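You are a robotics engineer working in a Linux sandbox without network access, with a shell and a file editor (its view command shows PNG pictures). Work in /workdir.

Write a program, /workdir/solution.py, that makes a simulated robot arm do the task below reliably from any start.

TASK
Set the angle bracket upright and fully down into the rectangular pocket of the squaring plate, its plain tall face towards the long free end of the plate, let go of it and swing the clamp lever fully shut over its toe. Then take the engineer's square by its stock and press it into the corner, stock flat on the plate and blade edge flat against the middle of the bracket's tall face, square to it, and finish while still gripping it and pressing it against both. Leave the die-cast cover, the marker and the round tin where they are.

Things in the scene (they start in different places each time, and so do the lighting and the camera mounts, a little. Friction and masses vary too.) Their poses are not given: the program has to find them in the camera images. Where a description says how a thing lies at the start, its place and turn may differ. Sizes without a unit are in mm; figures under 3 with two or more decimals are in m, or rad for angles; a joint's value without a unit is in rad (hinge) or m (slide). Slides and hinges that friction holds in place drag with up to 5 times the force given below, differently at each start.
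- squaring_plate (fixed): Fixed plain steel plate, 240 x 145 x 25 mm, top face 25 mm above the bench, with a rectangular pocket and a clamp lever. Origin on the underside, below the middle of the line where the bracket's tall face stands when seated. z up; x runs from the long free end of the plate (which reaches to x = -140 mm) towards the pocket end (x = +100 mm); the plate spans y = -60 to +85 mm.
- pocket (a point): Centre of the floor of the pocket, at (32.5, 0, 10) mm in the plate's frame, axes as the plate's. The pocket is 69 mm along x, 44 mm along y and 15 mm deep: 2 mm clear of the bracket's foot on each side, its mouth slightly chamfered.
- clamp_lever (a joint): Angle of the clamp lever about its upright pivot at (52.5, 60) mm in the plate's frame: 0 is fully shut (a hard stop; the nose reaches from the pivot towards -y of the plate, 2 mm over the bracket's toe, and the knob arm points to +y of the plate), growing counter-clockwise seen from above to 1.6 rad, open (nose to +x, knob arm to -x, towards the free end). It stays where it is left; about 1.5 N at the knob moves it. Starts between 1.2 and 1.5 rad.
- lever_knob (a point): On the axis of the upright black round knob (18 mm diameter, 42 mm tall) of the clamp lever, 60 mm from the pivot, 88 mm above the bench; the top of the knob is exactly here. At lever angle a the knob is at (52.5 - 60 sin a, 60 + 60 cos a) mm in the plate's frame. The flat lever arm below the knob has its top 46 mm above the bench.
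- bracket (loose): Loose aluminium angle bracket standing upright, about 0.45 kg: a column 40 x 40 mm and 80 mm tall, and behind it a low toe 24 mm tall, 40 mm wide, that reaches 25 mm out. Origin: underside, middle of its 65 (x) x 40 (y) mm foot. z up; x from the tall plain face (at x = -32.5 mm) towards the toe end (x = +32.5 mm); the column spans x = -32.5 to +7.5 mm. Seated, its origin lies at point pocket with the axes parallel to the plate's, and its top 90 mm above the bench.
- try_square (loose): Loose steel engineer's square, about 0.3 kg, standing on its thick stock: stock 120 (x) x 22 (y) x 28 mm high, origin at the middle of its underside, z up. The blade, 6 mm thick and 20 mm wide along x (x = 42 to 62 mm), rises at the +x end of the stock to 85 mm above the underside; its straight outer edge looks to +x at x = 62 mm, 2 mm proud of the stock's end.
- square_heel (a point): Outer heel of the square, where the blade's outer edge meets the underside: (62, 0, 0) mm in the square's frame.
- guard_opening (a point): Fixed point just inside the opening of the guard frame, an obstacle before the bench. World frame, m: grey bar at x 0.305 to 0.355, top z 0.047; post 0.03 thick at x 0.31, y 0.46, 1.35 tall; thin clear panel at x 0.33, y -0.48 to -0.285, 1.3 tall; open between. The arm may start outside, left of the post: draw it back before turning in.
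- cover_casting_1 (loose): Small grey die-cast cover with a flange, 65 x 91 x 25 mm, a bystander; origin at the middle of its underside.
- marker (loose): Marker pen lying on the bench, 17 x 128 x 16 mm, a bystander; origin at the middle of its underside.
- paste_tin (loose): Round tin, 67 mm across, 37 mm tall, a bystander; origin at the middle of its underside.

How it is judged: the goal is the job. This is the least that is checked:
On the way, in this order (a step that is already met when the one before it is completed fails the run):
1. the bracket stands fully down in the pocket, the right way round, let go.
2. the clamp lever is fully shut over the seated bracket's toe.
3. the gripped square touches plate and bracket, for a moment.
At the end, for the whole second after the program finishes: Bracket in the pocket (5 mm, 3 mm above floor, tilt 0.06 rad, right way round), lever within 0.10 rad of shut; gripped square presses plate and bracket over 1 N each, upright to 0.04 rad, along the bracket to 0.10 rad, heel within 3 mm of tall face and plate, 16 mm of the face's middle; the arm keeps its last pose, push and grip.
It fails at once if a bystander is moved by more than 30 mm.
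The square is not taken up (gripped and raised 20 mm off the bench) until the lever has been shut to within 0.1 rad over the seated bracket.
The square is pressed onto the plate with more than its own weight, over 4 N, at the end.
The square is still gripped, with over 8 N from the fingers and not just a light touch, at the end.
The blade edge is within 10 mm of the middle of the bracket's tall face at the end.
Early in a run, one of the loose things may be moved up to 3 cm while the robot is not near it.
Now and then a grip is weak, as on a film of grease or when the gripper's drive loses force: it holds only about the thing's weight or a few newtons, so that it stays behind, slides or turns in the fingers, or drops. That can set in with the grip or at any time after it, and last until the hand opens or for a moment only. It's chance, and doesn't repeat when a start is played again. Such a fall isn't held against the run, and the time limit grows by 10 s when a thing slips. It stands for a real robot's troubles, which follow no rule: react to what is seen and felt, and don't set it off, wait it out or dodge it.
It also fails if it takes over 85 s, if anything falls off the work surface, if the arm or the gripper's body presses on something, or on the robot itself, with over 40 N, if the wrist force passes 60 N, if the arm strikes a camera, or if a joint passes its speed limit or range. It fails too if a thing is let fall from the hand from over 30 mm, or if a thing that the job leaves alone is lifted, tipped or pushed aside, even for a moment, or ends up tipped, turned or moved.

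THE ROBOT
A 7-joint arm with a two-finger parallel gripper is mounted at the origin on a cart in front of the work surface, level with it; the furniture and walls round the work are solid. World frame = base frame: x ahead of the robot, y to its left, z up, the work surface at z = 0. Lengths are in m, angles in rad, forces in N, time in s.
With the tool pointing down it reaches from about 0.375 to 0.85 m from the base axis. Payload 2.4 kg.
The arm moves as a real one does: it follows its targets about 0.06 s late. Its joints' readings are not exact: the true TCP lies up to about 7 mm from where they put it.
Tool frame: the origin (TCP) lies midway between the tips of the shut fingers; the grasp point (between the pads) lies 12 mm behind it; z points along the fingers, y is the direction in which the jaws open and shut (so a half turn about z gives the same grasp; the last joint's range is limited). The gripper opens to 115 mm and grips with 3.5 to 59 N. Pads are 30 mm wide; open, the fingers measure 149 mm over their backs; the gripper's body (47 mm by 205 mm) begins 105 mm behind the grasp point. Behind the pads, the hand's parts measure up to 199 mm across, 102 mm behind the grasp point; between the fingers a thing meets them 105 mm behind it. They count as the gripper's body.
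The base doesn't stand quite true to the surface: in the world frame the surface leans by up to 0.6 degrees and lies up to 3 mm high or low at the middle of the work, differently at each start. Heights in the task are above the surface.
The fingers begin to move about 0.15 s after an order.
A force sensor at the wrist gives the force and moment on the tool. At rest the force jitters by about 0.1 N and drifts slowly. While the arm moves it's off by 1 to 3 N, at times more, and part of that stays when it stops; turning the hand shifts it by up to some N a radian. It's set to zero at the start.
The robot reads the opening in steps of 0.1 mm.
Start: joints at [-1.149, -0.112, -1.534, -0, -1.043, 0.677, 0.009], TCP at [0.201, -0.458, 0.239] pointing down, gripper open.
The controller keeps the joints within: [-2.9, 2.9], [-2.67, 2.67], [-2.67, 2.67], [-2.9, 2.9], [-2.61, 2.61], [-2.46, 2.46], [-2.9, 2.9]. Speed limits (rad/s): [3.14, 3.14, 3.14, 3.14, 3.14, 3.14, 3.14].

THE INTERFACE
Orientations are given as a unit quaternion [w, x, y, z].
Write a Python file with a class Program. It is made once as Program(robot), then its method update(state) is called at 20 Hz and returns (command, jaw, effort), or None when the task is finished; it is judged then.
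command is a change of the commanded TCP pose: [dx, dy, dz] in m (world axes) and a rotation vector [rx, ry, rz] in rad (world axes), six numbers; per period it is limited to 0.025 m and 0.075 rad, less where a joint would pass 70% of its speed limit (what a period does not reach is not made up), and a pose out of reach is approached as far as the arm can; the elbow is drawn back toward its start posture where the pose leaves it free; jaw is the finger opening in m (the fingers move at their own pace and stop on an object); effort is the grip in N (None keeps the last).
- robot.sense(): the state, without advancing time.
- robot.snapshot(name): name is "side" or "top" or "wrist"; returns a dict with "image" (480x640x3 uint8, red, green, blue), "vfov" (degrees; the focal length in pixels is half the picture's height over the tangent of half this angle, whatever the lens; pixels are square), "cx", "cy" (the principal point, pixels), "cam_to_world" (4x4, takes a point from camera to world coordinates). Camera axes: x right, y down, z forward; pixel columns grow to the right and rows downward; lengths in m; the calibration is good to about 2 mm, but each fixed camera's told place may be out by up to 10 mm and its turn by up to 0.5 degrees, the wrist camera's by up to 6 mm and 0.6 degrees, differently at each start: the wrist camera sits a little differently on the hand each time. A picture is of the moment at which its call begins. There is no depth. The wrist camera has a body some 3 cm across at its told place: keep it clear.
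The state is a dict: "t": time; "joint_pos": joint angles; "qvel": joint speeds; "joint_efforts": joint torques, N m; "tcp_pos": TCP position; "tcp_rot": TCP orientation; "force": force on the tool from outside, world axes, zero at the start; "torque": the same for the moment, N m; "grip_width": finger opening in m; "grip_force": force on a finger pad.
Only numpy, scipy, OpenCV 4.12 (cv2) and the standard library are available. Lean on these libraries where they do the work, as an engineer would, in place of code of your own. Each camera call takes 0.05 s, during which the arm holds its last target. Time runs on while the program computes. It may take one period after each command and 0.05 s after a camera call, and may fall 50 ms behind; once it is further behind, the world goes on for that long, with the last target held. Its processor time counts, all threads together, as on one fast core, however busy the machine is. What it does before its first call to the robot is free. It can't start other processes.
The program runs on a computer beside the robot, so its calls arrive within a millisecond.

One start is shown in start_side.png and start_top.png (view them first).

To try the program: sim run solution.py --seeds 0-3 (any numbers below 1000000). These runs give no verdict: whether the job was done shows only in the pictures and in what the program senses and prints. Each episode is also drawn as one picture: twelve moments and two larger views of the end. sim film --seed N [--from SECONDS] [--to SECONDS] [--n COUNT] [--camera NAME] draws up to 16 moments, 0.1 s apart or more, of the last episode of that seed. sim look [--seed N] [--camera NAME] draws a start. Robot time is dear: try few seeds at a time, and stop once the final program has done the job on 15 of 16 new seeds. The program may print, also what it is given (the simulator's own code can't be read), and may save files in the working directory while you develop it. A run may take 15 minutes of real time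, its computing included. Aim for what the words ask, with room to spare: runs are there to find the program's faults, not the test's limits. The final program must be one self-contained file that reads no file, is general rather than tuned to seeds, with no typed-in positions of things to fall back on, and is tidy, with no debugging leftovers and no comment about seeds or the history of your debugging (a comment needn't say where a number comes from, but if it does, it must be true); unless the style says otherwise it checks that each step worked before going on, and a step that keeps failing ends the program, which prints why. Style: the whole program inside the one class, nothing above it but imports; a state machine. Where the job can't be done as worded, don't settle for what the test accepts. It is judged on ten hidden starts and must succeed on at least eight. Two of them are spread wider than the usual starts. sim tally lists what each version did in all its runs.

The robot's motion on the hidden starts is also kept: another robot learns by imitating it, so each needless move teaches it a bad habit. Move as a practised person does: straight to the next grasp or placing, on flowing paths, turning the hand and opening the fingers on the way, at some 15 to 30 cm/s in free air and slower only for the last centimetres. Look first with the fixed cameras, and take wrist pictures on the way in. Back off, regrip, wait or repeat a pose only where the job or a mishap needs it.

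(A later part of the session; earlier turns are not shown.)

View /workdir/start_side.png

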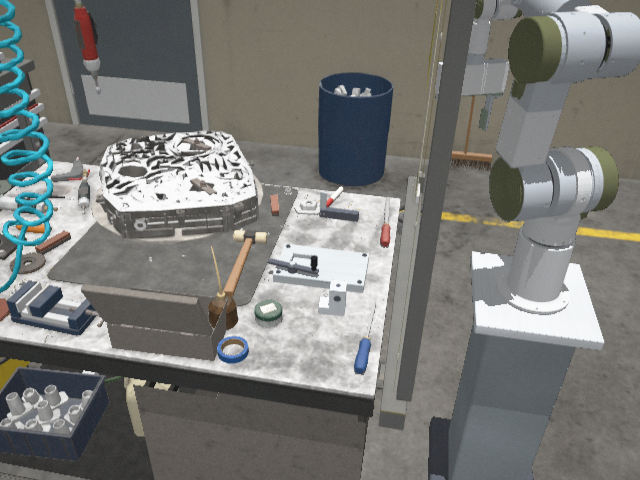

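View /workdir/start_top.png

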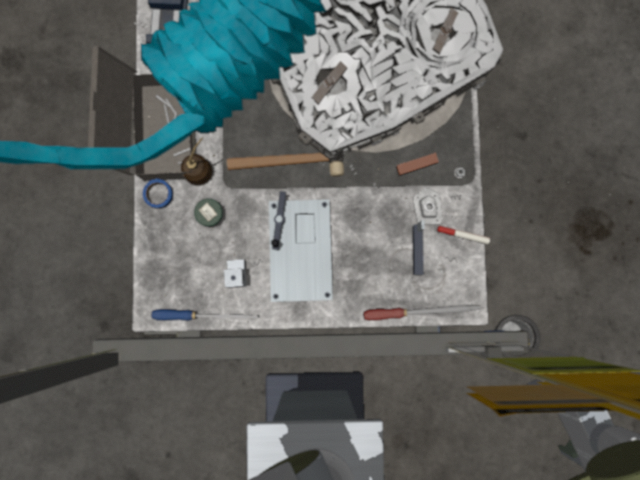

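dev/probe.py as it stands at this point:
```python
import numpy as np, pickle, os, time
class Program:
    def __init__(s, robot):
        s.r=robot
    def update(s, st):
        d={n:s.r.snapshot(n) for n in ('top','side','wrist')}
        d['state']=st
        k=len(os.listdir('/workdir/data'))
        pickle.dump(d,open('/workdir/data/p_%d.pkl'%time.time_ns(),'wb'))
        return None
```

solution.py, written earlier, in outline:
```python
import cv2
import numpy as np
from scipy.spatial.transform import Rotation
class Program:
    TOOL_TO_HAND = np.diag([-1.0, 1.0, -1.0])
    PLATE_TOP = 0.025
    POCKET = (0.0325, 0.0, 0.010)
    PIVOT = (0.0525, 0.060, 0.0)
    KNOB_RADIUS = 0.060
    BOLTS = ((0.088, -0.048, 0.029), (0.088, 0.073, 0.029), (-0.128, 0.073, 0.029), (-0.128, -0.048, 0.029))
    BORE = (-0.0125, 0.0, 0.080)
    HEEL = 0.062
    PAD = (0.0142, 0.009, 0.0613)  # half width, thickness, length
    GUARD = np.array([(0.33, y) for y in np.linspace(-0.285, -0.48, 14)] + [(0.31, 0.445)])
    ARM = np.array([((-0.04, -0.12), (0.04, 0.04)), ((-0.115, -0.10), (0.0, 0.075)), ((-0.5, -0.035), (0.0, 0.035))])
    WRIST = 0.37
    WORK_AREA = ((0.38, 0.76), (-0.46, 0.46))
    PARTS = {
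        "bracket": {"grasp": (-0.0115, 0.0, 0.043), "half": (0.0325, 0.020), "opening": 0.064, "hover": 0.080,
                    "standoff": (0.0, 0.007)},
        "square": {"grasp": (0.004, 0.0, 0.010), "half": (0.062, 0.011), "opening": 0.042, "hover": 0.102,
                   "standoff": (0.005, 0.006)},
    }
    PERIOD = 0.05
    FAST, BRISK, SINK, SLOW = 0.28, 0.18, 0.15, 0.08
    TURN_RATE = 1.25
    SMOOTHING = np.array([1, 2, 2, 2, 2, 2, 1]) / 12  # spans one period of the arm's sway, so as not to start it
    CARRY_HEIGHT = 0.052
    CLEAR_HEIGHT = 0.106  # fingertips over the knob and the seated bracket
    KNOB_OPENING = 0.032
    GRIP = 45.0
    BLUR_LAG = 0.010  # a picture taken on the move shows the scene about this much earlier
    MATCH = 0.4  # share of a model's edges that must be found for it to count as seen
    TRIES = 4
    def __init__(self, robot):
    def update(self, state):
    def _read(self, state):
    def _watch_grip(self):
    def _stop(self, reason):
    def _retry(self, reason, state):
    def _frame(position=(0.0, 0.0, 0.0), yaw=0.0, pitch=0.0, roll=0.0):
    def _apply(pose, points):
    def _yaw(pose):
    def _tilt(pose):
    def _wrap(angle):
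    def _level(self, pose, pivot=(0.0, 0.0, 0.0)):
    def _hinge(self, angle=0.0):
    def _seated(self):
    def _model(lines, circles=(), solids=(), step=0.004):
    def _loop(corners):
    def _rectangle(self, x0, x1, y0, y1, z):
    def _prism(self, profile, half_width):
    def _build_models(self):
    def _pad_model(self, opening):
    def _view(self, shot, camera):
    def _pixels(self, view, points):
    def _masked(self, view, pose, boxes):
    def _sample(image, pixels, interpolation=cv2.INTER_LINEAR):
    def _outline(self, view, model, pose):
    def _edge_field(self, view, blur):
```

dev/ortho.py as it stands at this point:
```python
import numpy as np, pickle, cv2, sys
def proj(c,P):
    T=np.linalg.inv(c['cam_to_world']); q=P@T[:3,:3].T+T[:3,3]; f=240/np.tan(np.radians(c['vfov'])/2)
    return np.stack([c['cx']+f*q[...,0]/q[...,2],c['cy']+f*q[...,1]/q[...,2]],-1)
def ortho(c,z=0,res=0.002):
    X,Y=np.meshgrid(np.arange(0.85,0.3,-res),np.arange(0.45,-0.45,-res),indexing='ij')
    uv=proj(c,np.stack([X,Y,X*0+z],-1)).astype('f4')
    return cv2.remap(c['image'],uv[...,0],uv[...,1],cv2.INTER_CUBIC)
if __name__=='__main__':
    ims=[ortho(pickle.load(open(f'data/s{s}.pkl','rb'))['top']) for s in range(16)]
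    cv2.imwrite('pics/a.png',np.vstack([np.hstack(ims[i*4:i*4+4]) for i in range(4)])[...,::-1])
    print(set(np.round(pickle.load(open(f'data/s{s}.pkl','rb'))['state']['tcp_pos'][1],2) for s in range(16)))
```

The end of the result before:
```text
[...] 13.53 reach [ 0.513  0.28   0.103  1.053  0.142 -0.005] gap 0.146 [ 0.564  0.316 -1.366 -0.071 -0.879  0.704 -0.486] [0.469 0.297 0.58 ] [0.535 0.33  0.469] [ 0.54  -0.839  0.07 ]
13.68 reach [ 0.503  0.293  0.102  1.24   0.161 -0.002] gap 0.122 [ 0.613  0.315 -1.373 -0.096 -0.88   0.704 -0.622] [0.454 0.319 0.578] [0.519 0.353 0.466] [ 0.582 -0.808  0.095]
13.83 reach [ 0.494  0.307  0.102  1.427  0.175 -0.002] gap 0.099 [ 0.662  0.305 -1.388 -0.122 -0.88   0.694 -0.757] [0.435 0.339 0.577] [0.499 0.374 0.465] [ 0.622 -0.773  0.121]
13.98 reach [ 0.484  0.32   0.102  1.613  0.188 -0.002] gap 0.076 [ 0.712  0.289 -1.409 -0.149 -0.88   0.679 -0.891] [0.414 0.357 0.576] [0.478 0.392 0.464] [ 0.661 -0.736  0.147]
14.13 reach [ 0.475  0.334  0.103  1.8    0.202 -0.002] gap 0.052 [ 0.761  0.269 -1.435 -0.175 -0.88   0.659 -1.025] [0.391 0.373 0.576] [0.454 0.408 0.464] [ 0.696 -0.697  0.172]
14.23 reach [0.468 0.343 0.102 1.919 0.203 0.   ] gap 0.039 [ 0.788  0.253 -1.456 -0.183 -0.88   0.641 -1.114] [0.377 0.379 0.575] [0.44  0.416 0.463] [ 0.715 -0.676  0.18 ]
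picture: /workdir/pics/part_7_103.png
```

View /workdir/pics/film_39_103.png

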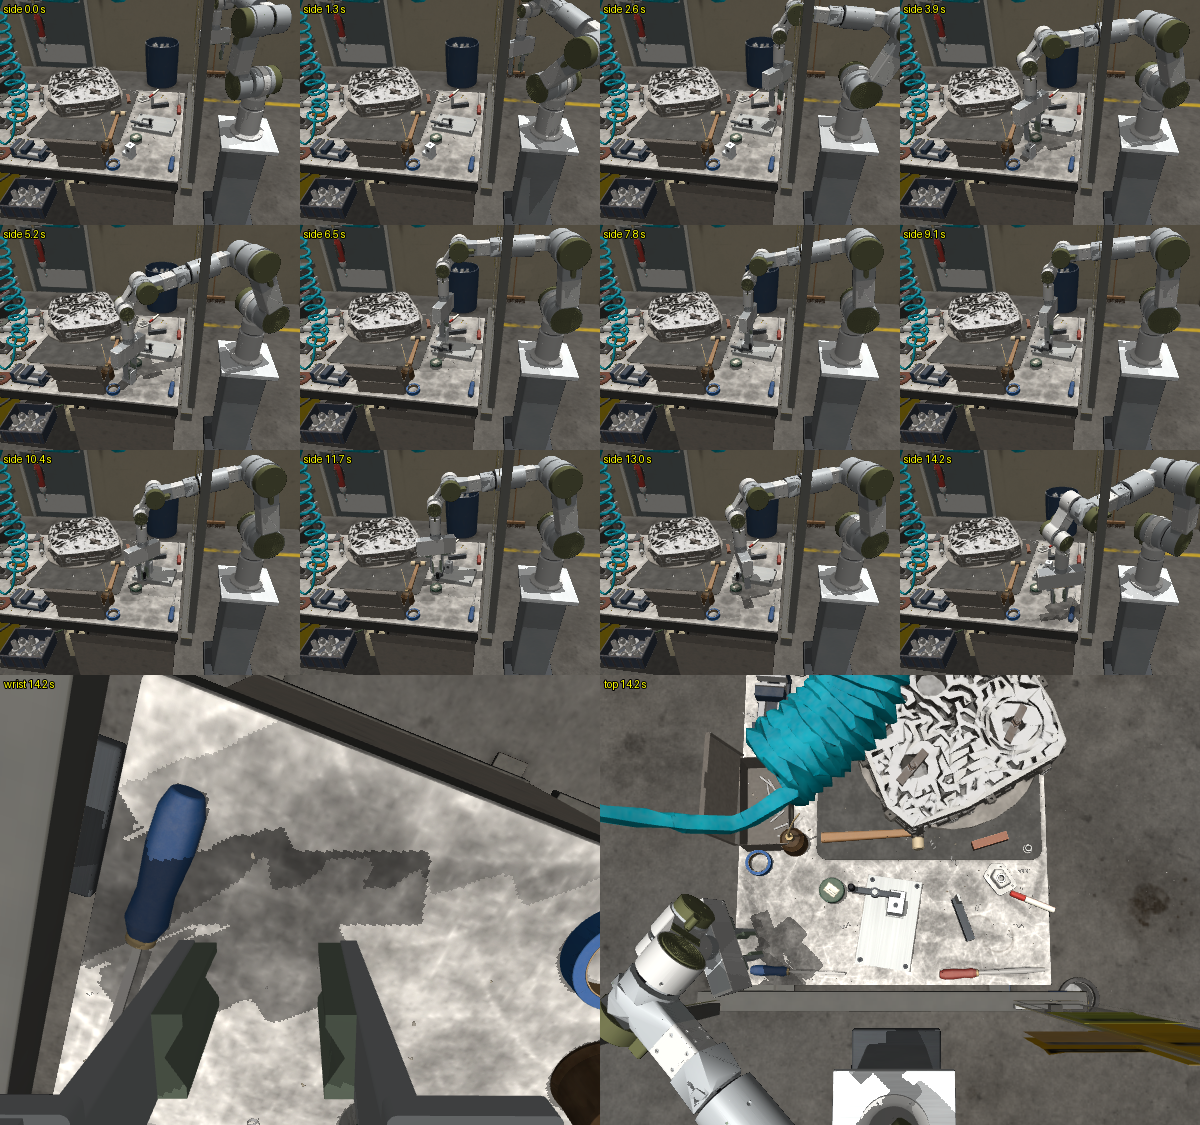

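```bash
cd /workdir; for s in $(seq 100 105) $(seq 200 241); do sim run dev/probe.py --seeds $s >/dev/null; mv data/p_*.pkl data/s$s.pkl; done
cat > dev/t3.py <<'E'
import pickle,time,sys,glob,numpy as np,cv2
sys.path.insert(0,'.')
from solution import Program as B
np.set_printoptions(precision=2,suppress=True,linewidth=220)
class R:
    def __init__(s,d): s.d=d
    def snapshot(s,n): return s.d[n]
    def sense(s): return s.d['state']
class P(B):
    def _confirm(s,top,side,name,g,pv):
        s.top=top
        r=[B._confirm(s,top,side,name,[x],pv) for x in g]; r.sort(key=lambda e:-e[0])
        far=[x[0] for x in r if np.linalg.norm(x[1][:2,3]-r[0][1][:2,3])>.04]; flip=[x[0] for x in r if np.linalg.norm(x[1][:2,3]-r[0][1][:2,3])<=.04 and abs(s._wrap(s._yaw(x[1])-s._yaw(r[0][1])))>.5]
        s.msg+=' | %s %.2f far %.2f turn %.2f '%(name,r[0][0],max(far+[0]),max(flip+[0]))+str(np.r_[r[0][1][:2,3],s._yaw(r[0][1])])+(' <<<' if r[0][0]-max(far+flip+[0])<.07 else '')
        return r[0]
ims=[]
for s in sorted(int(f[6:-4]) for f in glob.glob('data/s[0-9]*.pkl')):
    d=pickle.load(open(f'data/s{s}.pkl','rb')); p=P(R(d)); p.msg=''; t=time.process_time(); m=p._survey(); t=time.process_time()-t
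    pl=p.poses['plate']
    print(s,m,np.r_[pl[:2,3],p._yaw(pl),p.lever] if pl is not None else '',p.msg,'%.2f'%t)
    A=d['top']['image'].copy()
    if m is None:
      for n in ('plate','bracket','square'):
        for u in p._outline(p.top,p.models[n],p.poses[n])[1][::2]: A[int(u[1]+.5),int(u[0]+.5)]=(255,0,0)
    A=A[165:335,130:500].copy(); cv2.putText(A,str(s),(3,14),0,.5,(255,255,0),1); ims.append(A)
ims=ims[16:]
while len(ims)%5: ims.append(ims[0]*0)
cv2.imwrite('pics/a.png',np.vstack([np.hstack(ims[i:i+5]) for i in range(0,len(ims),5)])[...,::-1])
E
python3 dev/t3.py
```

View /workdir/pics/a.png

```text
0 None [0.61 0.   0.22 1.42]  | bracket 0.44 far 0.15 turn 0.29 [0.57 0.34 0.79] | square 0.53 far 0.45 turn 0.46 [ 0.62 -0.13 -0.33] <<< 0.30
1 None [ 0.56 -0.03 -0.11  1.32]  | bracket 0.58 far 0.24 turn 0.43 [ 0.48  0.28 -0.39] | square 0.64 far 0.47 turn 0.48 [ 0.52 -0.22  0.35] 0.24
2 None [0.58 0.04 0.27 1.28]  | bracket 0.53 far 0.19 turn 0.47 [ 0.5  0.3 -0.1] <<< | square 0.45 far 0.44 turn 0.43 [ 0.42  0.34 -1.63] <<< 0.23
3 None [0.53 0.01 0.05 1.34]  | bracket 0.51 far 0.26 turn 0.41 [ 0.51  0.16 -0.39] | square 0.65 far 0.43 turn 0.54 [ 0.55 -0.17  0.16] 0.23
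4 None [ 0.56 -0.03 -0.14  1.4 ]  | bracket 0.50 far 0.19 turn 0.37 [0.62 0.26 0.1 ] | square 0.60 far 0.45 turn 0.53 [ 0.49 -0.3  -0.33] 0.23
5 None [ 0.58  0.13 -0.    1.42]  | bracket 0.47 far 0.15 turn 0.44 [0.56 0.31 0.2 ] <<< | square 0.59 far 0.46 turn 0.52 [ 0.58 -0.18 -0.06] 0.23
6 None [ 0.57  0.01 -0.04  1.46]  | bracket 0.46 far 0.11 turn 0.36 [ 0.53 -0.24  0.69] | square 0.64 far 0.47 turn 0.49 [ 0.55  0.35 -0.09] 0.23
7 None [ 0.57 -0.05 -0.29  1.46]  | bracket 0.39 far 0.14 turn 0.37 [ 0.55 -0.18 -0.1 ] <<< | square 0.69 far 0.46 turn 0.57 [ 0.54  0.26 -0.09] 0.23
8 None [ 0.57 -0.02  0.12  1.2 ]  | bracket 0.50 far 0.14 turn 0.37 [ 0.61 -0.14  0.59] | square 0.61 far 0.45 turn 0.49 [ 0.5   0.18 -0.62] 0.23
9 None [ 0.59  0.03 -0.01  1.36]  | bracket 0.44 far 0.18 turn 0.31 [ 0.51 -0.2  -0.69] | square 0.65 far 0.50 turn 0.54 [ 0.59  0.27 -0.1 ] 0.22
10 None [ 0.6  -0.   -0.22  1.44]  | bracket 0.41 far 0.23 turn 0.34 [ 0.57  0.24 -0.1 ] | square 0.62 far 0.61 turn 0.52 [ 0.4  -0.18 -1.53] <<< 0.23
11 None [ 0.56  0.06 -0.04  1.3 ]  | bracket 0.50 far 0.21 turn 0.37 [ 0.51 -0.13 -0.49] | square 0.39 far 0.39 turn 0.29 [ 0.5   0.35 -0.35] <<< 0.22
12 None [ 0.57  0.01 -0.03  1.36]  | bracket 0.43 far 0.17 turn 0.36 [ 0.51 -0.16 -0.1 ] <<< | square 0.64 far 0.47 turn 0.59 [ 0.57  0.2  -0.13] <<< 0.22
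13 None [ 0.59  0.02 -0.05  1.32]  | bracket 0.42 far 0.18 turn 0.32 [0.54 0.37 0.69] | square 0.60 far 0.59 turn 0.51 [ 0.41 -0.18 -1.53] <<< 0.23
14 None [ 0.56  0.06 -0.12  1.38]  | bracket 0.41 far 0.13 turn 0.39 [ 0.62 -0.11  0.2 ] <<< | square 0.62 far 0.52 turn 0.53 [0.51 0.39 0.  ] 0.23
15 None [0.6  0.01 0.19 1.52]  | bracket 0.51 far 0.24 turn 0.42 [ 0.56  0.2  -0.1 ] | square 0.63 far 0.56 turn 0.49 [ 0.55 -0.23 -0.33] <<< 0.21
100 None [ 0.58 -0.07  0.18  1.38]  | bracket 0.40 far 0.24 turn 0.39 [ 0.49 -0.25 -0.1 ] <<< | square 0.65 far 0.46 turn 0.46 [ 0.57  0.2  -0.71] 0.24
101 None [ 0.57 -0.03 -0.07  1.5 ]  | bracket 0.57 far 0.24 turn 0.49 [0.49 0.32 0.  ] | square 0.61 far 0.46 turn 0.47 [ 0.58 -0.17 -0.42] 0.22
102 None [0.57 0.03 0.17 1.22]  | bracket 0.48 far 0.13 turn 0.37 [ 0.6  -0.18 -0.2 ] | square 0.58 far 0.45 turn 0.45 [ 0.53  0.26 -0.58] 0.22
103 None [ 0.55  0.02 -0.14  1.5 ]  | bracket 0.58 far 0.18 turn 0.45 [ 0.64  0.3  -0.49] | square 0.34 far 0.24 turn 0.21 [ 0.42  0.45 -3.05] 0.24
104 None [0.54 0.04 0.21 1.36]  | bracket 0.42 far 0.14 turn 0.28 [ 0.62 -0.17  0.3 ] | square 0.62 far 0.29 turn 0.50 [0.52 0.36 0.13] 0.24
105 None [0.61 0.   0.28 1.36]  | bracket 0.49 far 0.17 turn 0.41 [ 0.5  -0.28 -0.29] | square 0.33 far 0.32 turn 0.30 [0.75 0.37 1.66] <<< 0.23
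200 None [ 0.55  0.   -0.24  1.44]  | bracket 0.55 far 0.29 turn 0.46 [0.58 0.28 0.2 ] | square 0.65 far 0.48 turn 0.49 [ 0.53 -0.26  0.45] 0.23
201 None [0.57 0.03 0.04 1.48]  | bracket 0.58 far 0.26 turn 0.48 [ 0.54  0.34 -0.1 ] | square 0.63 far 0.60 turn 0.56 [ 0.52 -0.23 -0.23] <<< 0.23
202 None [ 0.57 -0.01 -0.21  1.24]  | bracket 0.43 far 0.22 turn 0.40 [ 0.49 -0.14  0.  ] <<< | square 0.62 far 0.48 turn 0.47 [0.56 0.17 0.3 ] 0.22
203 None [ 0.55  0.01 -0.11  1.36]  | bracket 0.48 far 0.16 turn 0.37 [0.56 0.23 0.1 ] | square 0.52 far 0.33 turn 0.51 [ 0.53 -0.25  0.19] <<< 0.23
204 None [0.6  0.1  0.01 1.38]  | bracket 0.55 far 0.12 turn 0.47 [ 0.51  0.39 -0.1 ] | square 0.61 far 0.47 turn 0.50 [ 0.5  -0.12 -0.39] 0.22
205 None [0.55 0.02 0.18 1.22]  | bracket 0.49 far 0.20 turn 0.33 [ 0.53 -0.12  0.49] | square 0.62 far 0.57 turn 0.55 [ 0.42 -0.24  1.57] <<< 0.23
206 None [ 0.56 -0.02 -0.1   1.4 ]  | bracket 0.64 far 0.24 turn 0.47 [ 0.53  0.38 -0.39] | square 0.63 far 0.56 turn 0.55 [ 0.5  -0.26  0.03] <<< 0.22
207 None [0.56 0.   0.19 1.3 ]  | bracket 0.41 far 0.20 turn 0.38 [ 0.47 -0.25  0.1 ] <<< | square 0.57 far 0.49 turn 0.47 [ 0.58  0.3  -0.13] 0.22
208 None [ 0.56 -0.03  0.12  1.36]  | bracket 0.56 far 0.20 turn 0.50 [ 0.51 -0.33  0.29] <<< | square 0.70 far 0.46 turn 0.57 [0.55 0.28 0.23] 0.21
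209 None [ 0.56 -0.05  0.25  1.34]  | bracket 0.39 far 0.17 turn 0.28 [ 0.52 -0.25 -0.29] | square 0.58 far 0.45 turn 0.55 [ 0.52  0.36 -0.09] <<< 0.21
210 None [ 0.59 -0.09  0.07  1.44]  | bracket 0.51 far 0.19 turn 0.39 [ 0.5   0.18 -0.2 ] | square 0.67 far 0.60 turn 0.45 [ 0.5  -0.27  0.32] 0.22
211 None [0.52 0.01 0.   1.46]  | bracket 0.39 far 0.25 turn 0.35 [ 0.54 -0.24 -0.2 ] <<< | square 0.47 far 0.40 turn 0.35 [0.44 0.1  3.14] 0.23
212 None [ 0.54 -0.04 -0.17  1.34]  | bracket 0.45 far 0.16 turn 0.42 [ 0.57  0.22 -0.1 ] <<< | square 0.62 far 0.54 turn 0.53 [ 0.54 -0.23  0.  ] 0.24
213 None [ 0.58  0.06 -0.06  1.32]  | bracket 0.47 far 0.21 turn 0.42 [ 0.47 -0.1  -0.1 ] <<< | square 0.64 far 0.57 turn 0.52 [0.5  0.22 0.26] <<< 0.24
214 None [0.56 0.03 0.16 1.4 ]  | bracket 0.60 far 0.26 turn 0.48 [ 0.5   0.38 -0.29] | square 0.64 far 0.60 turn 0.56 [ 0.51 -0.14  0.29] <<< 0.23
215 None [0.55 0.   0.17 1.34]  | bracket 0.37 far 0.22 turn 0.37 [ 0.56 -0.15  0.1 ] <<< | square 0.57 far 0.49 turn 0.49 [0.5  0.2  0.04] 0.23
216 None [ 0.57 -0.04 -0.13  1.26]  | bracket 0.44 far 0.24 turn 0.37 [0.52 0.25 0.2 ] | square 0.60 far 0.48 turn 0.56 [ 0.5  -0.17 -0.16] <<< 0.24
217 None [0.55 0.03 0.3  1.26]  | bracket 0.62 far 0.13 turn 0.49 [ 0.49  0.3  -0.29] | square 0.43 far 0.27 turn 0.43 [0.41 0.33 1.6 ] <<< 0.24
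218 None [0.6  0.02 0.08 1.48]  | bracket 0.55 far 0.16 turn 0.45 [ 0.59  0.35 -0.3 ] | square 0.49 far 0.33 turn 0.48 [ 0.4   0.3  -1.51] <<< 0.23
219 None [ 0.6   0.05 -0.08  1.46]  | bracket 0.46 far 0.21 turn 0.38 [ 0.52 -0.17  0.3 ] | square 0.59 far 0.47 turn 0.45 [ 0.56  0.23 -0.45] 0.23
220 None [0.58 0.04 0.09 1.24]  | bracket 0.46 far 0.20 turn 0.35 [0.61 0.22 0.2 ] | square 0.59 far 0.50 turn 0.52 [ 0.53 -0.14 -0.35] 0.23
221 None [0.57 0.   0.1  1.26]  | bracket 0.48 far 0.25 turn 0.43 [ 0.59 -0.19  0.  ] <<< | square 0.63 far 0.44 turn 0.55 [0.53 0.33 0.23] 0.22
222 None [ 0.54 -0.02 -0.03  1.3 ]  | bracket 0.43 far 0.17 turn 0.35 [ 0.64 -0.14  0.  ] | square 0.69 far 0.43 turn 0.59 [0.55 0.18 0.  ] 0.21
223 None [ 0.6   0.02 -0.11  1.38]  | bracket 0.52 far 0.30 turn 0.35 [0.51 0.24 0.29] | square 0.47 far 0.35 turn 0.43 [ 0.41  0.36 -1.57] <<< 0.22
224 None [ 0.59  0.   -0.1   1.22]  | bracket 0.53 far 0.19 turn 0.40 [ 0.5   0.31 -0.49] | square 0.60 far 0.43 turn 0.52 [ 0.51 -0.26 -0.2 ] 0.23
225 None [0.55 0.03 0.21 1.46]  | bracket 0.39 far 0.16 turn 0.31 [ 0.59 -0.15  0.  ] | square 0.53 far 0.49 turn 0.47 [0.54 0.2  0.39] <<< 0.23
226 None [0.59 0.01 0.2  1.26]  | bracket 0.41 far 0.19 turn 0.38 [ 0.53 -0.22 -0.1 ] <<< | square 0.64 far 0.58 turn 0.57 [ 0.59  0.27 -0.06] <<< 0.24
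227 None [ 0.58 -0.   -0.28  1.36]  | bracket 0.45 far 0.21 turn 0.34 [ 0.53 -0.19  0.69] | square 0.48 far 0.32 turn 0.47 [ 0.53  0.27 -0.42] <<< 0.23
228 None [0.6  0.04 0.27 1.4 ]  | bracket 0.49 far 0.23 turn 0.47 [ 0.51  0.29 -3.14] <<< | square 0.59 far 0.46 turn 0.52 [ 0.53 -0.15 -0.13] <<< 0.24
229 None [0.58 0.1  0.13 1.3 ]  | bracket 0.44 far 0.19 turn 0.31 [ 0.59 -0.13 -0.3 ] | square 0.52 far 0.51 turn 0.00 [ 0.41  0.36 -1.63] <<< 0.23
230 None [ 0.6  -0.   -0.28  1.2 ]  | bracket 0.55 far 0.15 turn 0.50 [ 0.51  0.28 -0.69] <<< | square 0.61 far 0.51 turn 0.51 [ 0.56 -0.17  0.46] 0.24
231 None [0.59 0.   0.15 1.48]  | bracket 0.58 far 0.19 turn 0.45 [ 0.54  0.18 -0.88] | square 0.62 far 0.48 turn 0.56 [ 0.41 -0.19 -1.54] <<< 0.23
232 None [ 0.57  0.07 -0.15  1.38]  | bracket 0.45 far 0.13 turn 0.39 [ 0.48 -0.22 -0.1 ] <<< | square 0.59 far 0.46 turn 0.54 [ 0.53  0.2  -0.13] <<< 0.23
233 None [0.58 0.06 0.13 1.48]  | bracket 0.40 far 0.21 turn 0.37 [ 0.54 -0.22  0.29] <<< | square 0.56 far 0.30 turn 0.50 [ 0.53  0.27 -0.1 ] <<< 0.23
234 None [ 0.53 -0.03 -0.13  1.38]  | bracket 0.57 far 0.23 turn 0.45 [ 0.57  0.29 -0.3 ] | square 0.64 far 0.56 turn 0.63 [ 0.42 -0.2   1.6 ] <<< 0.22
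235 None [ 0.59 -0.01 -0.24  1.26]  | bracket 0.51 far 0.19 turn 0.49 [ 0.55  0.26 -1.47] <<< | square 0.59 far 0.44 turn 0.42 [ 0.51 -0.16  0.32] 0.22
236 None [ 0.61  0.   -0.2   1.46]  | bracket 0.46 far 0.16 turn 0.37 [ 0.49 -0.2   0.1 ] | square 0.67 far 0.46 turn 0.55 [0.59 0.27 0.19] 0.21
237 None [ 0.56  0.08 -0.11  1.28]  | bracket 0.40 far 0.14 turn 0.26 [ 0.54 -0.1   0.49] | square 0.60 far 0.44 turn 0.48 [ 0.52  0.31 -0.48] 0.21
238 None [0.55 0.02 0.11 1.3 ]  | bracket 0.42 far 0.27 turn 0.41 [ 0.51 -0.29 -1.47] <<< | square 0.57 far 0.33 turn 0.49 [ 0.5   0.23 -0.2 ] 0.22
239 None [0.58 0.08 0.09 1.48]  | bracket 0.42 far 0.15 turn 0.35 [ 0.59 -0.22  0.2 ] <<< | square 0.70 far 0.62 turn 0.52 [0.51 0.25 0.13] 0.23
240 None [ 0.52 -0.02 -0.13  1.36]  | bracket 0.49 far 0.21 turn 0.43 [ 0.5  -0.26 -0.2 ] <<< | square 0.66 far 0.44 turn 0.53 [0.5  0.27 0.42] 0.23
241 None [ 0.56 -0.01 -0.22  1.22]  | bracket 0.36 far 0.23 turn 0.29 [ 0.52 -0.22 -0.59] | square 0.56 far 0.51 turn 0.44 [ 0.53  0.18 -0.48] <<< 0.23
```

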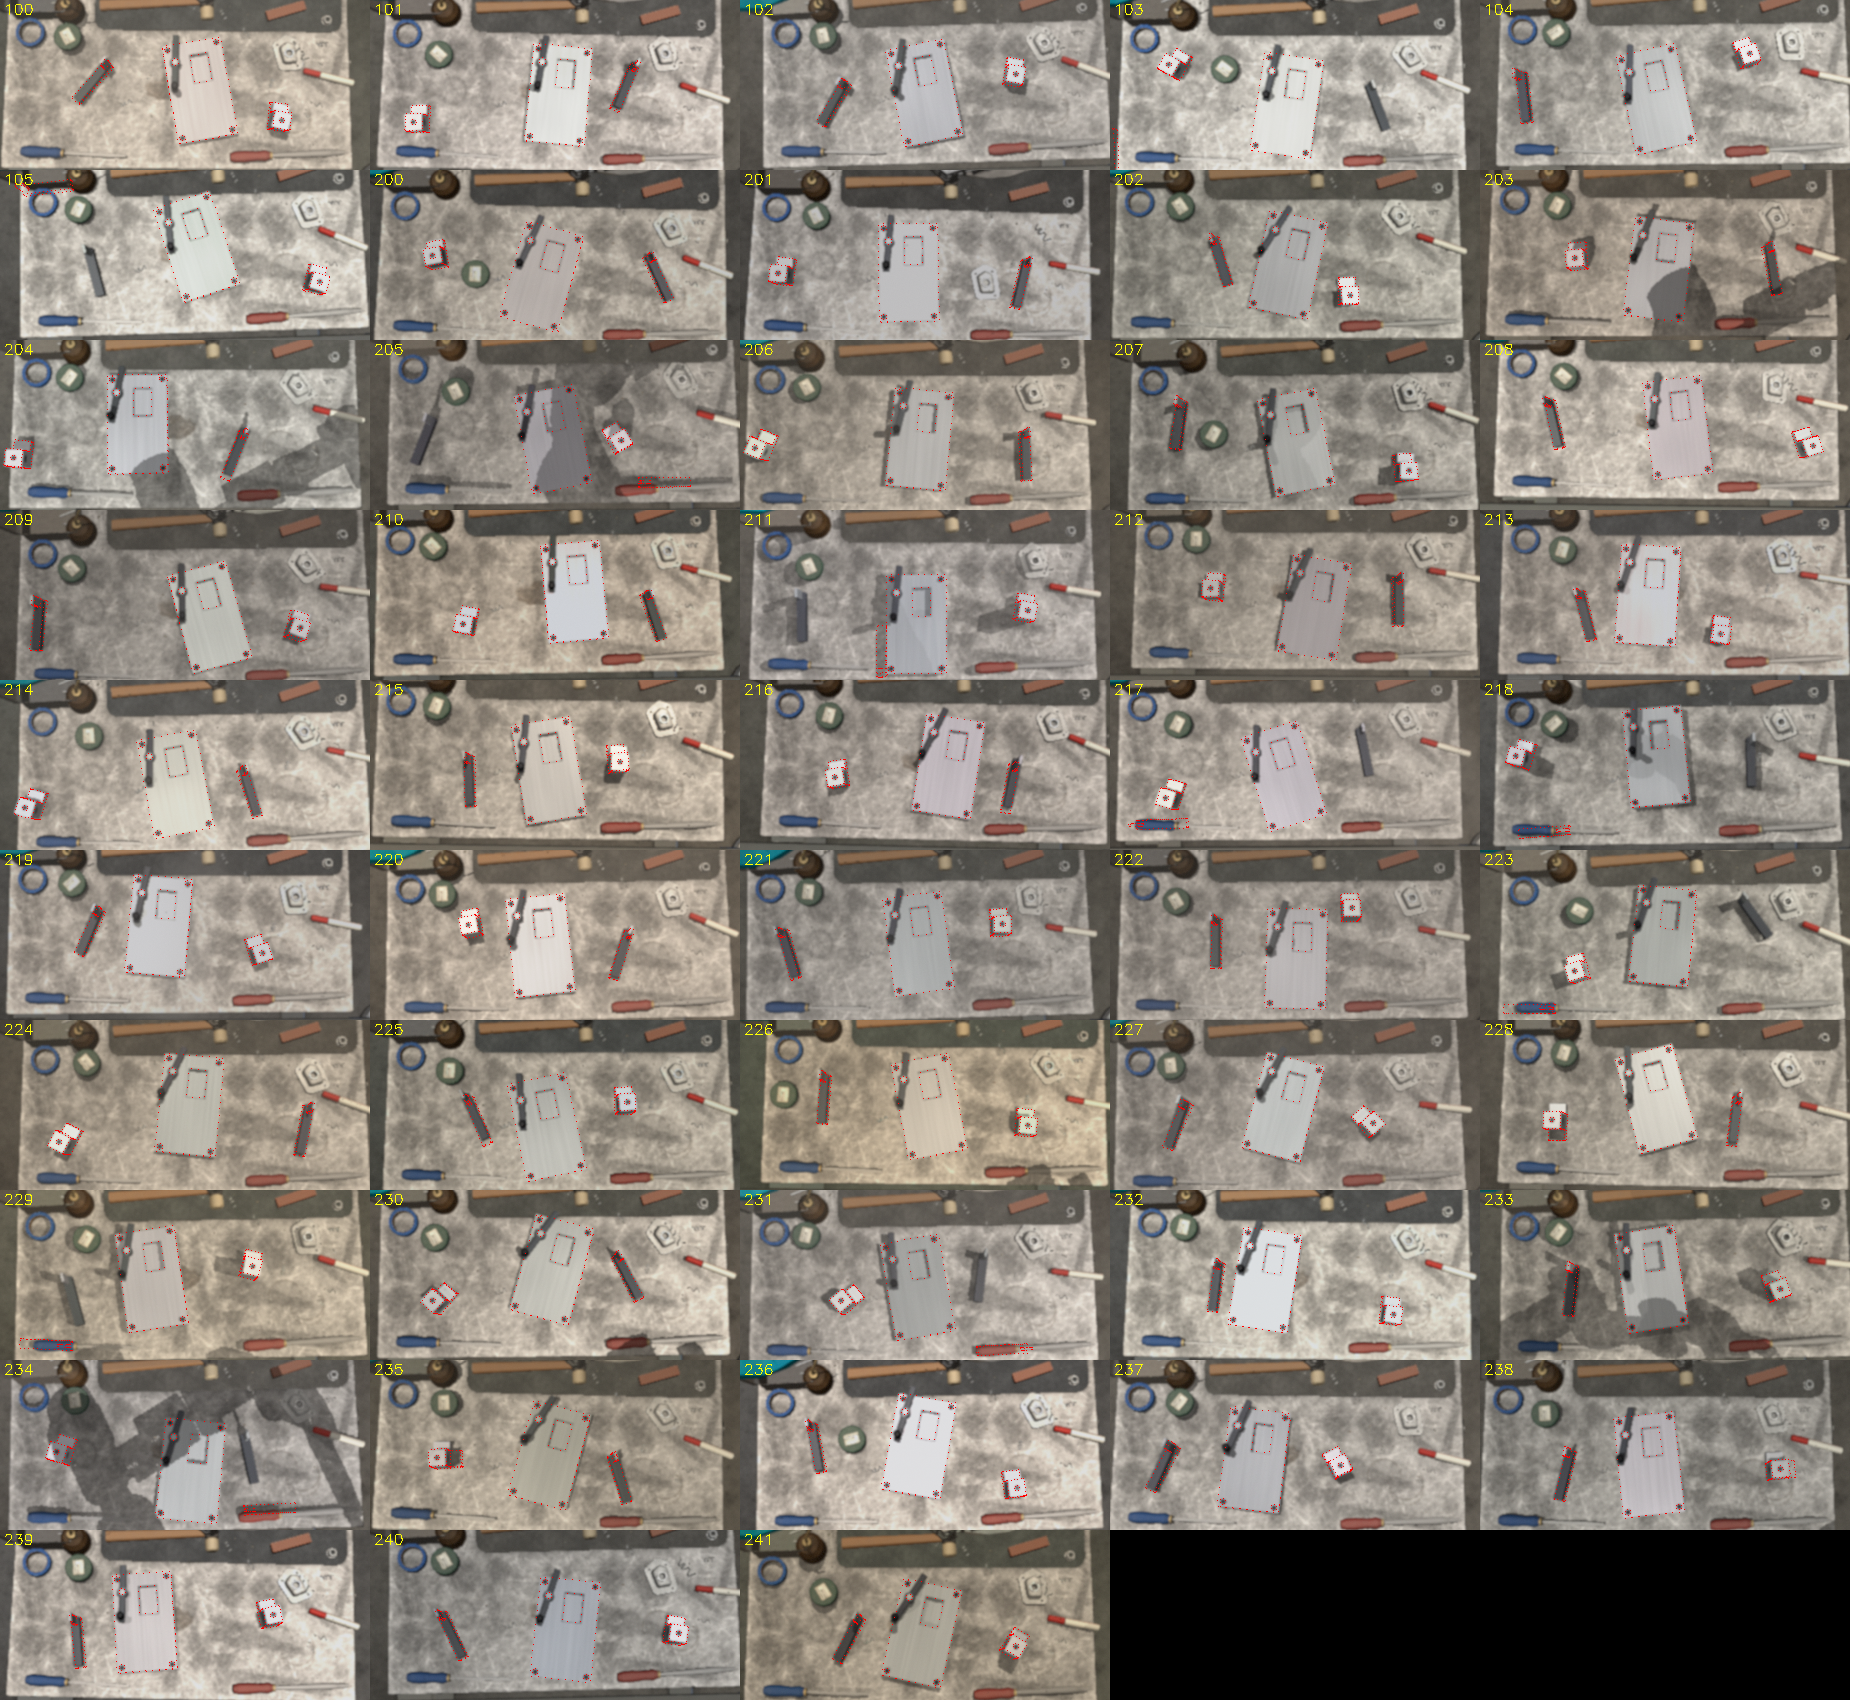

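```bash
cd /workdir; cat > dev/t4.py <<'E'
import pickle,time,sys,glob,numpy as np,cv2
sys.path.insert(0,'.')
from solution import Program as B
np.set_printoptions(precision=2,suppress=True,linewidth=220)
p=B(None)
blade=p._model(p._prism([(0.042, 0.028), (0.062, 0.028), (0.062, 0.085), (0.042, 0.085)], 0.003),solids=p.models['square']['solids'],step=.004)
for s in sorted(int(f[6:-4]) for f in glob.glob('data/s[0-9]*.pkl')):
    d=pickle.load(open(f'data/s{s}.pkl','rb'))
    top,side=(p._view(d[n],d[n]['cam_to_world']) for n in ('top','side'))
    plate=p.poses['plate']=p._find_plate(top)
    seen = p._search(side, p.models["plate"], plate, 0.054, 0.003, [0], 0.7)
    ss=seen[0]
    seen = p._fit(side, p.models["plate"], seen[1], [0.003, 0.003, 0, 0, 0, 0.01], (2,))[0]
    side["camera"] = plate @ np.linalg.inv(seen) @ side["camera"]
    _,grid=p._plan_view(top,.028,.004)
    log=np.log(p._sample(d['top']['image'],p._pixels(top,grid)).astype('f4')+12)
    col=log-log.mean(2,keepdims=True); col-=np.median(col,(0,1))
    plan=log.mean(2)+2*np.linalg.norm(col,axis=2)
    yaws = np.arange(0, np.pi, np.pi / 24); across, along = np.mgrid[-20:21, -20:21] * 0.004; responses = []
    for yaw in yaws:
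        u, v = along * np.cos(yaw) + across * np.sin(yaw), across * np.cos(yaw) - along * np.sin(yaw)
        bar = (abs(u) < 0.060) & (abs(v) < 0.010)
        rims = [(abs(u) < 0.060) & (abs(v - offset) < 0.005) for offset in (-0.028, 0.028)]
        responses.append(np.minimum(*(cv2.filter2D(plan, -1, rim / rim.sum() - bar / bar.sum()) for rim in rims)))
    loc=p._apply(np.linalg.inv(plate),grid)
    off=(abs(loc[...,0]+.02)>.14)|(abs(loc[...,1]-.0125)>.0925)
    R=np.max(responses,0)*off
    rows,cols=p._peaks(R,3,21)
    out=''
    for r,c in zip(rows,cols):
        yaw=yaws[np.argmax([x[r,c] for x in responses])]; yaw=(yaw+np.pi/2)%np.pi-np.pi/2
        out+=' | %.2f %s'%(R[r,c],np.r_[grid[r,c,:2],yaw])
        if r==rows[0]:
          for e in (0,np.pi):
            a,T=p._search(top,p.models['square'],p._frame(grid[r,c]*[1,1,0],yaw+e),.016,.002,(-.1,-.05,0,.05,.1),.7)
            b,T=p._search(side,p.models['square'],T,.012,.0015,[0],.7)
            out+=' (%.2f %.2f %.2f)'%(a,b,p._search(side,blade,T,.003,.0015,[0],.7)[0])
    print(s,'%.2f'%ss,out)
E
python3 dev/t4.py
```

```text
0 0.53  | 0.76 [ 0.76  0.36 -1.57] (0.36 0.16 0.25) (0.40 0.22 0.25) | 0.43 [ 0.73 -0.26 -1.44] | 0.35 [0.53 0.3  0.  ]
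1 0.49  | 0.63 [0.41 0.46 0.  ] (0.22 0.24 0.05) (0.25 0.37 0.49) | 0.58 [ 0.72 -0.24 -1.44] | 0.55 [0.59 0.46 0.  ] (0.22 0.20 0.02) (0.23 0.27 0.18)
2 0.32  | 0.99 [ 0.76  0.36 -1.57] (0.34 0.13 0.19) (0.37 0.24 0.42) | 0.41 [0.39 0.46 0.  ] | 0.39 [ 0.64  0.24 -0.39]
3 0.43  | 0.50 [ 0.73 -0.26 -1.44] (0.30 0.12 -0.21) (0.33 0.23 0.13) | 0.38 [ 0.76  0.46 -1.57] | 0.37 [ 0.55 -0.17  0.13]
4 0.55  | 0.66 [ 0.71 -0.25 -1.44] (0.32 0.22 -0.09) (0.35 0.29 0.08) | 0.58 [ 0.5  -0.3  -0.39] | 0.47 [0.72 0.16 1.44]
5 0.54  | 0.63 [ 0.72 -0.26 -1.44] (0.32 0.19 -0.16) (0.34 0.27 0.01) | 0.58 [ 0.76  0.46 -1.57] | 0.55 [ 0.58 -0.18 -0.13]
6 0.57  | 0.50 [ 0.73 -0.26 -1.44] (0.30 0.25 0.05) (0.32 0.29 0.02) | 0.50 [ 0.76  0.46 -1.57] | 0.45 [ 0.76  0.4  -1.57]
7 0.56  | 0.66 [ 0.76  0.36 -1.57] (0.39 0.17 0.23) (0.39 0.22 0.18) | 0.52 [0.54 0.26 0.  ] | 0.47 [ 0.73 -0.25 -1.44]
8 0.46  | 0.57 [ 0.5   0.18 -0.65] (0.53 0.67 0.49) (0.51 0.46 -0.02) | 0.56 [ 0.76  0.46 -1.57] | 0.54 [ 0.76  0.36 -1.57]
9 0.49  | 1.00 [ 0.76  0.36 -1.57] (0.34 0.14 0.18) (0.40 0.19 0.15) | 0.47 [ 0.59  0.27 -0.13] | 0.32 [0.42 0.46 0.39]
10 0.52  | 0.55 [ 0.72 -0.25 -1.44] (0.32 0.16 -0.05) (0.33 0.20 0.04) | 0.46 [ 0.51 -0.21  0.13] | 0.35 [ 0.76  0.46 -1.57]
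11 0.42  | 0.58 [ 0.72  0.34 -1.57] (0.32 0.21 0.18) (0.38 0.26 0.32) | 0.48 [ 0.71 -0.23 -1.44] | 0.46 [ 0.49  0.34 -0.39] (0.64 0.52 0.57) (0.47 0.28 -0.03)
12 0.55  | 0.61 [ 0.72 -0.24 -1.44] (0.31 0.18 -0.12) (0.34 0.25 0.09) | 0.56 [ 0.76  0.37 -1.57] | 0.47 [0.4  0.46 0.  ]
13 0.53  | 0.74 [ 0.76  0.36 -1.57] (0.33 0.24 0.25) (0.35 0.18 0.06) | 0.37 [0.44 0.46 0.  ] | 0.37 [0.53 0.46 0.  ]
14 0.50  | 0.52 [ 0.72 -0.24 -1.44] (0.29 0.26 -0.09) (0.31 0.31 0.11) | 0.48 [0.52 0.38 0.  ] | 0.47 [0.59 0.46 0.  ]
15 0.55  | 0.61 [ 0.72 -0.24 -1.44] (0.30 0.23 -0.04) (0.32 0.26 0.02) | 0.45 [ 0.76  0.46 -1.57] | 0.45 [ 0.56 -0.23 -0.39]
100 0.49  | 0.47 [ 0.72 -0.27 -1.44] (0.31 0.18 -0.06) (0.33 0.29 0.19) | 0.47 [ 0.57  0.19 -0.65] | 0.39 [ 0.73  0.32 -1.57]
101 0.56  | 0.52 [ 0.73 -0.26 -1.44] (0.32 0.21 -0.01) (0.36 0.26 0.16) | 0.46 [ 0.58 -0.17 -0.39] | 0.46 [ 0.76  0.46 -1.57]
102 0.50  | 0.74 [ 0.76  0.36 -1.57] (0.41 0.22 0.26) (0.37 0.25 0.26) | 0.58 [ 0.53  0.25 -0.52] | 0.44 [0.61 0.46 0.  ]
103 0.59  | 0.90 [0.4  0.46 0.  ] (0.24 0.15 0.03) (0.29 0.42 0.59) | 0.81 [0.59 0.46 0.  ] (0.23 0.20 0.04) (0.24 0.27 0.19) | 0.62 [ 0.72 -0.23 -1.44]
104 0.40  | 0.56 [ 0.71 -0.24 -1.44] (0.31 0.23 -0.09) (0.33 0.29 0.01) | 0.50 [ 0.73  0.34 -1.57] | 0.40 [0.72 0.15 1.44]
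105 0.53  | 1.11 [ 0.76  0.37 -1.57] (0.39 0.22 0.11) (0.40 0.26 0.27) | 0.92 [0.44 0.46 0.  ] | 0.91 [0.39 0.46 0.  ]
200 0.53  | 0.64 [ 0.72 -0.26 -1.44] (0.32 0.16 -0.17) (0.35 0.26 0.16) | 0.46 [ 0.72  0.14 -1.57] | 0.44 [ 0.54 -0.26  0.39]
201 0.48  | 0.69 [ 0.72 -0.24 -1.44] (0.32 0.24 -0.07) (0.36 0.30 0.03) | 0.44 [ 0.76  0.41 -1.57] | 0.42 [0.38 0.46 0.  ]
202 0.53  | 0.67 [ 0.76  0.36 -1.57] (0.38 0.20 0.17) (0.35 0.18 0.25) | 0.35 [ 0.73 -0.26 -1.57] | 0.31 [ 0.43 -0.18  1.44]
203 0.52  | 0.67 [0.42 0.46 0.  ] (0.27 0.18 0.03) (0.35 0.39 0.55) | 0.58 [0.59 0.46 0.  ] (0.22 0.19 0.01) (0.23 0.22 0.16) | 0.51 [ 0.72 -0.25 -1.44]
204 0.57  | 0.67 [ 0.76  0.35 -1.57] (0.28 0.20 0.25) (0.36 0.16 0.11) | 0.41 [ 0.51 -0.12 -0.39] | 0.36 [ 0.73 -0.26 -1.44]
205 0.36  | 0.44 [ 0.42 -0.18 -1.57] (0.64 0.51 0.54) (0.59 0.52 0.65) | 0.34 [ 0.52  0.33 -0.39] | 0.32 [ 0.73  0.15 -1.57]
206 0.46  | 0.49 [ 0.72 -0.26 -1.44] (0.31 0.19 -0.09) (0.32 0.24 0.16) | 0.43 [ 0.5  -0.24  0.  ] | 0.43 [0.73 0.32 1.44]
207 0.46  | 0.56 [ 0.72 -0.26 -1.44] (0.30 0.15 -0.16) (0.33 0.22 0.03) | 0.50 [0.73 0.31 1.44] | 0.38 [ 0.55  0.3  -0.13]
208 0.48  | 0.52 [ 0.72 -0.25 -1.57] (0.33 0.22 -0.02) (0.36 0.30 0.23) | 0.46 [ 0.74  0.38 -1.44] | 0.39 [0.55 0.28 0.26]
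209 0.45  | 0.53 [0.52 0.36 0.  ] (0.53 0.60 0.50) (0.56 0.50 0.06) | 0.49 [ 0.72 -0.26 -1.44] | 0.28 [ 0.76  0.4  -1.57]
210 0.51  | 0.50 [ 0.5  -0.26  0.26] (0.59 0.78 0.67) (0.54 0.36 0.13) | 0.46 [ 0.72 -0.25 -1.44] | 0.36 [ 0.76  0.44 -1.57]
211 0.46  | 0.53 [ 0.72 -0.26 -1.44] (0.29 0.17 -0.16) (0.31 0.21 0.01) | 0.39 [0.73 0.3  1.44] | 0.35 [0.72 0.15 1.44]
212 0.50  | 0.63 [ 0.76  0.36 -1.57] (0.31 0.17 0.28) (0.36 0.14 0.07) | 0.50 [ 0.54 -0.22  0.  ] | 0.40 [ 0.73 -0.26 -1.44]
213 0.51  | 0.50 [ 0.72 -0.26 -1.44] (0.32 0.19 -0.17) (0.33 0.27 0.12) | 0.40 [0.73 0.33 1.44] | 0.39 [0.51 0.22 0.26]
214 0.47  | 0.48 [ 0.72 -0.26 -1.44] (0.30 0.22 -0.07) (0.32 0.29 0.20) | 0.44 [ 0.76  0.46 -1.57] | 0.33 [0.48 0.46 0.65]
215 0.45  | 0.57 [ 0.72 -0.26 -1.44] (0.31 0.23 -0.01) (0.31 0.24 0.04) | 0.39 [0.5 0.2 0. ] | 0.39 [ 0.51 -0.17  1.44]
216 0.49  | 0.50 [ 0.72 -0.22 -1.44] (0.31 0.20 -0.06) (0.33 0.29 0.18) | 0.45 [ 0.51 -0.18 -0.13] | 0.43 [0.38 0.46 0.  ]
217 0.49  | 0.76 [0.4  0.46 0.  ] (0.19 0.19 0.05) (0.23 0.22 0.45) | 0.65 [0.6  0.46 0.  ] (0.22 0.21 -0.01) (0.23 0.27 0.18) | 0.45 [ 0.76  0.38 -1.57]
218 0.47  | 0.54 [ 0.72 -0.25 -1.44] (0.31 0.21 -0.06) (0.33 0.26 0.00) | 0.46 [ 0.76  0.46 -1.57] | 0.38 [ 0.38  0.33 -1.57]
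219 0.53  | 0.68 [ 0.73  0.38 -1.57] (0.39 0.19 0.13) (0.40 0.23 0.31) | 0.61 [ 0.72 -0.24 -1.44] | 0.48 [ 0.72  0.15 -1.57]
220 0.45  | 0.46 [ 0.76  0.46 -1.57] (0.24 -0.07 0.16) (0.40 -0.12 0.02) | 0.39 [ 0.73 -0.25 -1.57] | 0.35 [0.67 0.26 0.13]
221 0.45  | 0.63 [ 0.73  0.36 -1.57] (0.40 0.19 0.15) (0.39 0.19 0.19) | 0.51 [ 0.72 -0.25 -1.44] | 0.40 [0.72 0.15 1.44]
222 0.52  | 0.42 [ 0.76  0.46 -1.57] (0.11 -0.07 0.24) (0.19 -0.17 -0.38) | 0.41 [ 0.72 -0.25 -1.44] | 0.41 [0.56 0.18 0.  ]
223 0.42  | 0.62 [0.41 0.46 0.  ] (0.26 0.18 0.03) (0.33 0.34 0.53) | 0.55 [0.52 0.46 0.  ] (0.19 0.15 0.08) (0.20 0.19 0.03) | 0.55 [0.6  0.46 0.  ] (0.21 0.23 0.08) (0.22 0.21 0.17)
224 0.56  | 0.49 [ 0.72 -0.24 -1.44] (0.30 0.22 -0.07) (0.33 0.26 0.05) | 0.45 [ 0.73  0.34 -1.57] | 0.41 [ 0.51 -0.25 -0.26]
225 0.47  | 0.67 [ 0.76  0.36 -1.57] (0.33 0.21 0.13) (0.38 0.23 0.23) | 0.53 [ 0.76  0.46 -1.57] | 0.47 [ 0.72 -0.23 -1.44]
226 0.49  | 0.82 [ 0.76  0.35 -1.57] (0.36 0.21 0.18) (0.37 0.17 0.16) | 0.36 [ 0.38 -0.17 -1.57] | 0.27 [0.6  0.27 0.  ]
227 0.52  | 0.45 [ 0.71 -0.28 -1.44] (0.30 0.22 -0.04) (0.33 0.29 0.02) | 0.43 [ 0.73  0.33 -1.57] | 0.38 [ 0.54  0.26 -0.39]
228 0.48  | 0.51 [ 0.76  0.36 -1.57] (0.36 0.23 0.14) (0.32 0.22 0.30) | 0.50 [ 0.72 -0.25 -1.44] | 0.44 [ 0.76  0.46 -1.57]
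229 0.44  | 0.53 [0.42 0.46 0.  ] (0.27 0.24 0.01) (0.34 0.32 0.50) | 0.48 [ 0.72 -0.24 -1.44] | 0.47 [0.59 0.46 0.  ] (0.22 0.21 0.03) (0.22 0.19 0.15)
230 0.52  | 0.56 [ 0.76  0.37 -1.57] (0.34 0.17 0.15) (0.36 0.08 -0.06) | 0.47 [ 0.56 -0.16  0.39] | 0.46 [ 0.73 -0.25 -1.44]
231 0.39  | 0.67 [ 0.76  0.34 -1.57] (0.36 0.23 0.22) (0.35 0.17 0.36) | 0.41 [ 0.59 -0.13 -0.13] | 0.27 [ 0.38  0.18 -1.57]
232 0.53  | 0.60 [ 0.72 -0.28 -1.44] (0.31 0.18 -0.14) (0.35 0.21 -0.06) | 0.44 [ 0.72  0.14 -1.57] | 0.43 [0.73 0.34 1.44]
233 0.43  | 0.59 [0.59 0.46 0.  ] (0.20 0.19 0.04) (0.21 0.28 0.20) | 0.58 [0.52 0.46 0.  ] (0.21 0.14 -0.01) (0.25 0.22 0.07) | 0.53 [ 0.72 -0.24 -1.44]
234 0.46  | 0.44 [ 0.42 -0.18 -1.57] (0.70 0.54 0.64) (0.66 0.59 0.72) | 0.39 [ 0.76  0.36 -1.57] | 0.38 [ 0.47 -0.37  0.39]
235 0.54  | 0.81 [ 0.76  0.36 -1.57] (0.36 0.18 0.26) (0.37 0.23 0.30) | 0.49 [0.44 0.46 0.  ] | 0.49 [0.39 0.46 0.  ]
236 0.60  | 0.85 [ 0.76  0.35 -1.57] (0.43 0.16 0.12) (0.41 0.23 0.19) | 0.44 [ 0.73 -0.26 -1.57] | 0.34 [0.59 0.27 0.13]
237 0.52  | 0.54 [ 0.52  0.3  -0.39] (0.61 0.65 0.54) (0.52 0.44 0.02) | 0.49 [ 0.72 -0.26 -1.44] | 0.46 [ 0.73  0.34 -1.57]
238 0.46  | 0.54 [ 0.7  -0.25 -1.44] (0.29 0.20 0.02) (0.32 0.21 0.06) | 0.49 [ 0.5   0.22 -0.26] | 0.43 [0.71 0.16 1.44]
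239 0.45  | 1.09 [ 0.76  0.34 -1.57] (0.43 0.17 0.20) (0.42 0.24 0.27) | 0.45 [0.52 0.24 0.13] | 0.38 [ 0.73 -0.26  1.44]
240 0.54  | 0.57 [ 0.73  0.34 -1.57] (0.34 0.19 0.19) (0.34 0.23 0.03) | 0.53 [ 0.72 -0.28 -1.44] | 0.41 [0.72 0.14 1.44]
241 0.49  | 0.62 [ 0.52  0.18 -0.39] (0.49 0.64 0.49) (0.45 0.47 0.09) | 0.49 [ 0.72 -0.26 -1.44] | 0.42 [ 0.38  0.34 -1.57]
```

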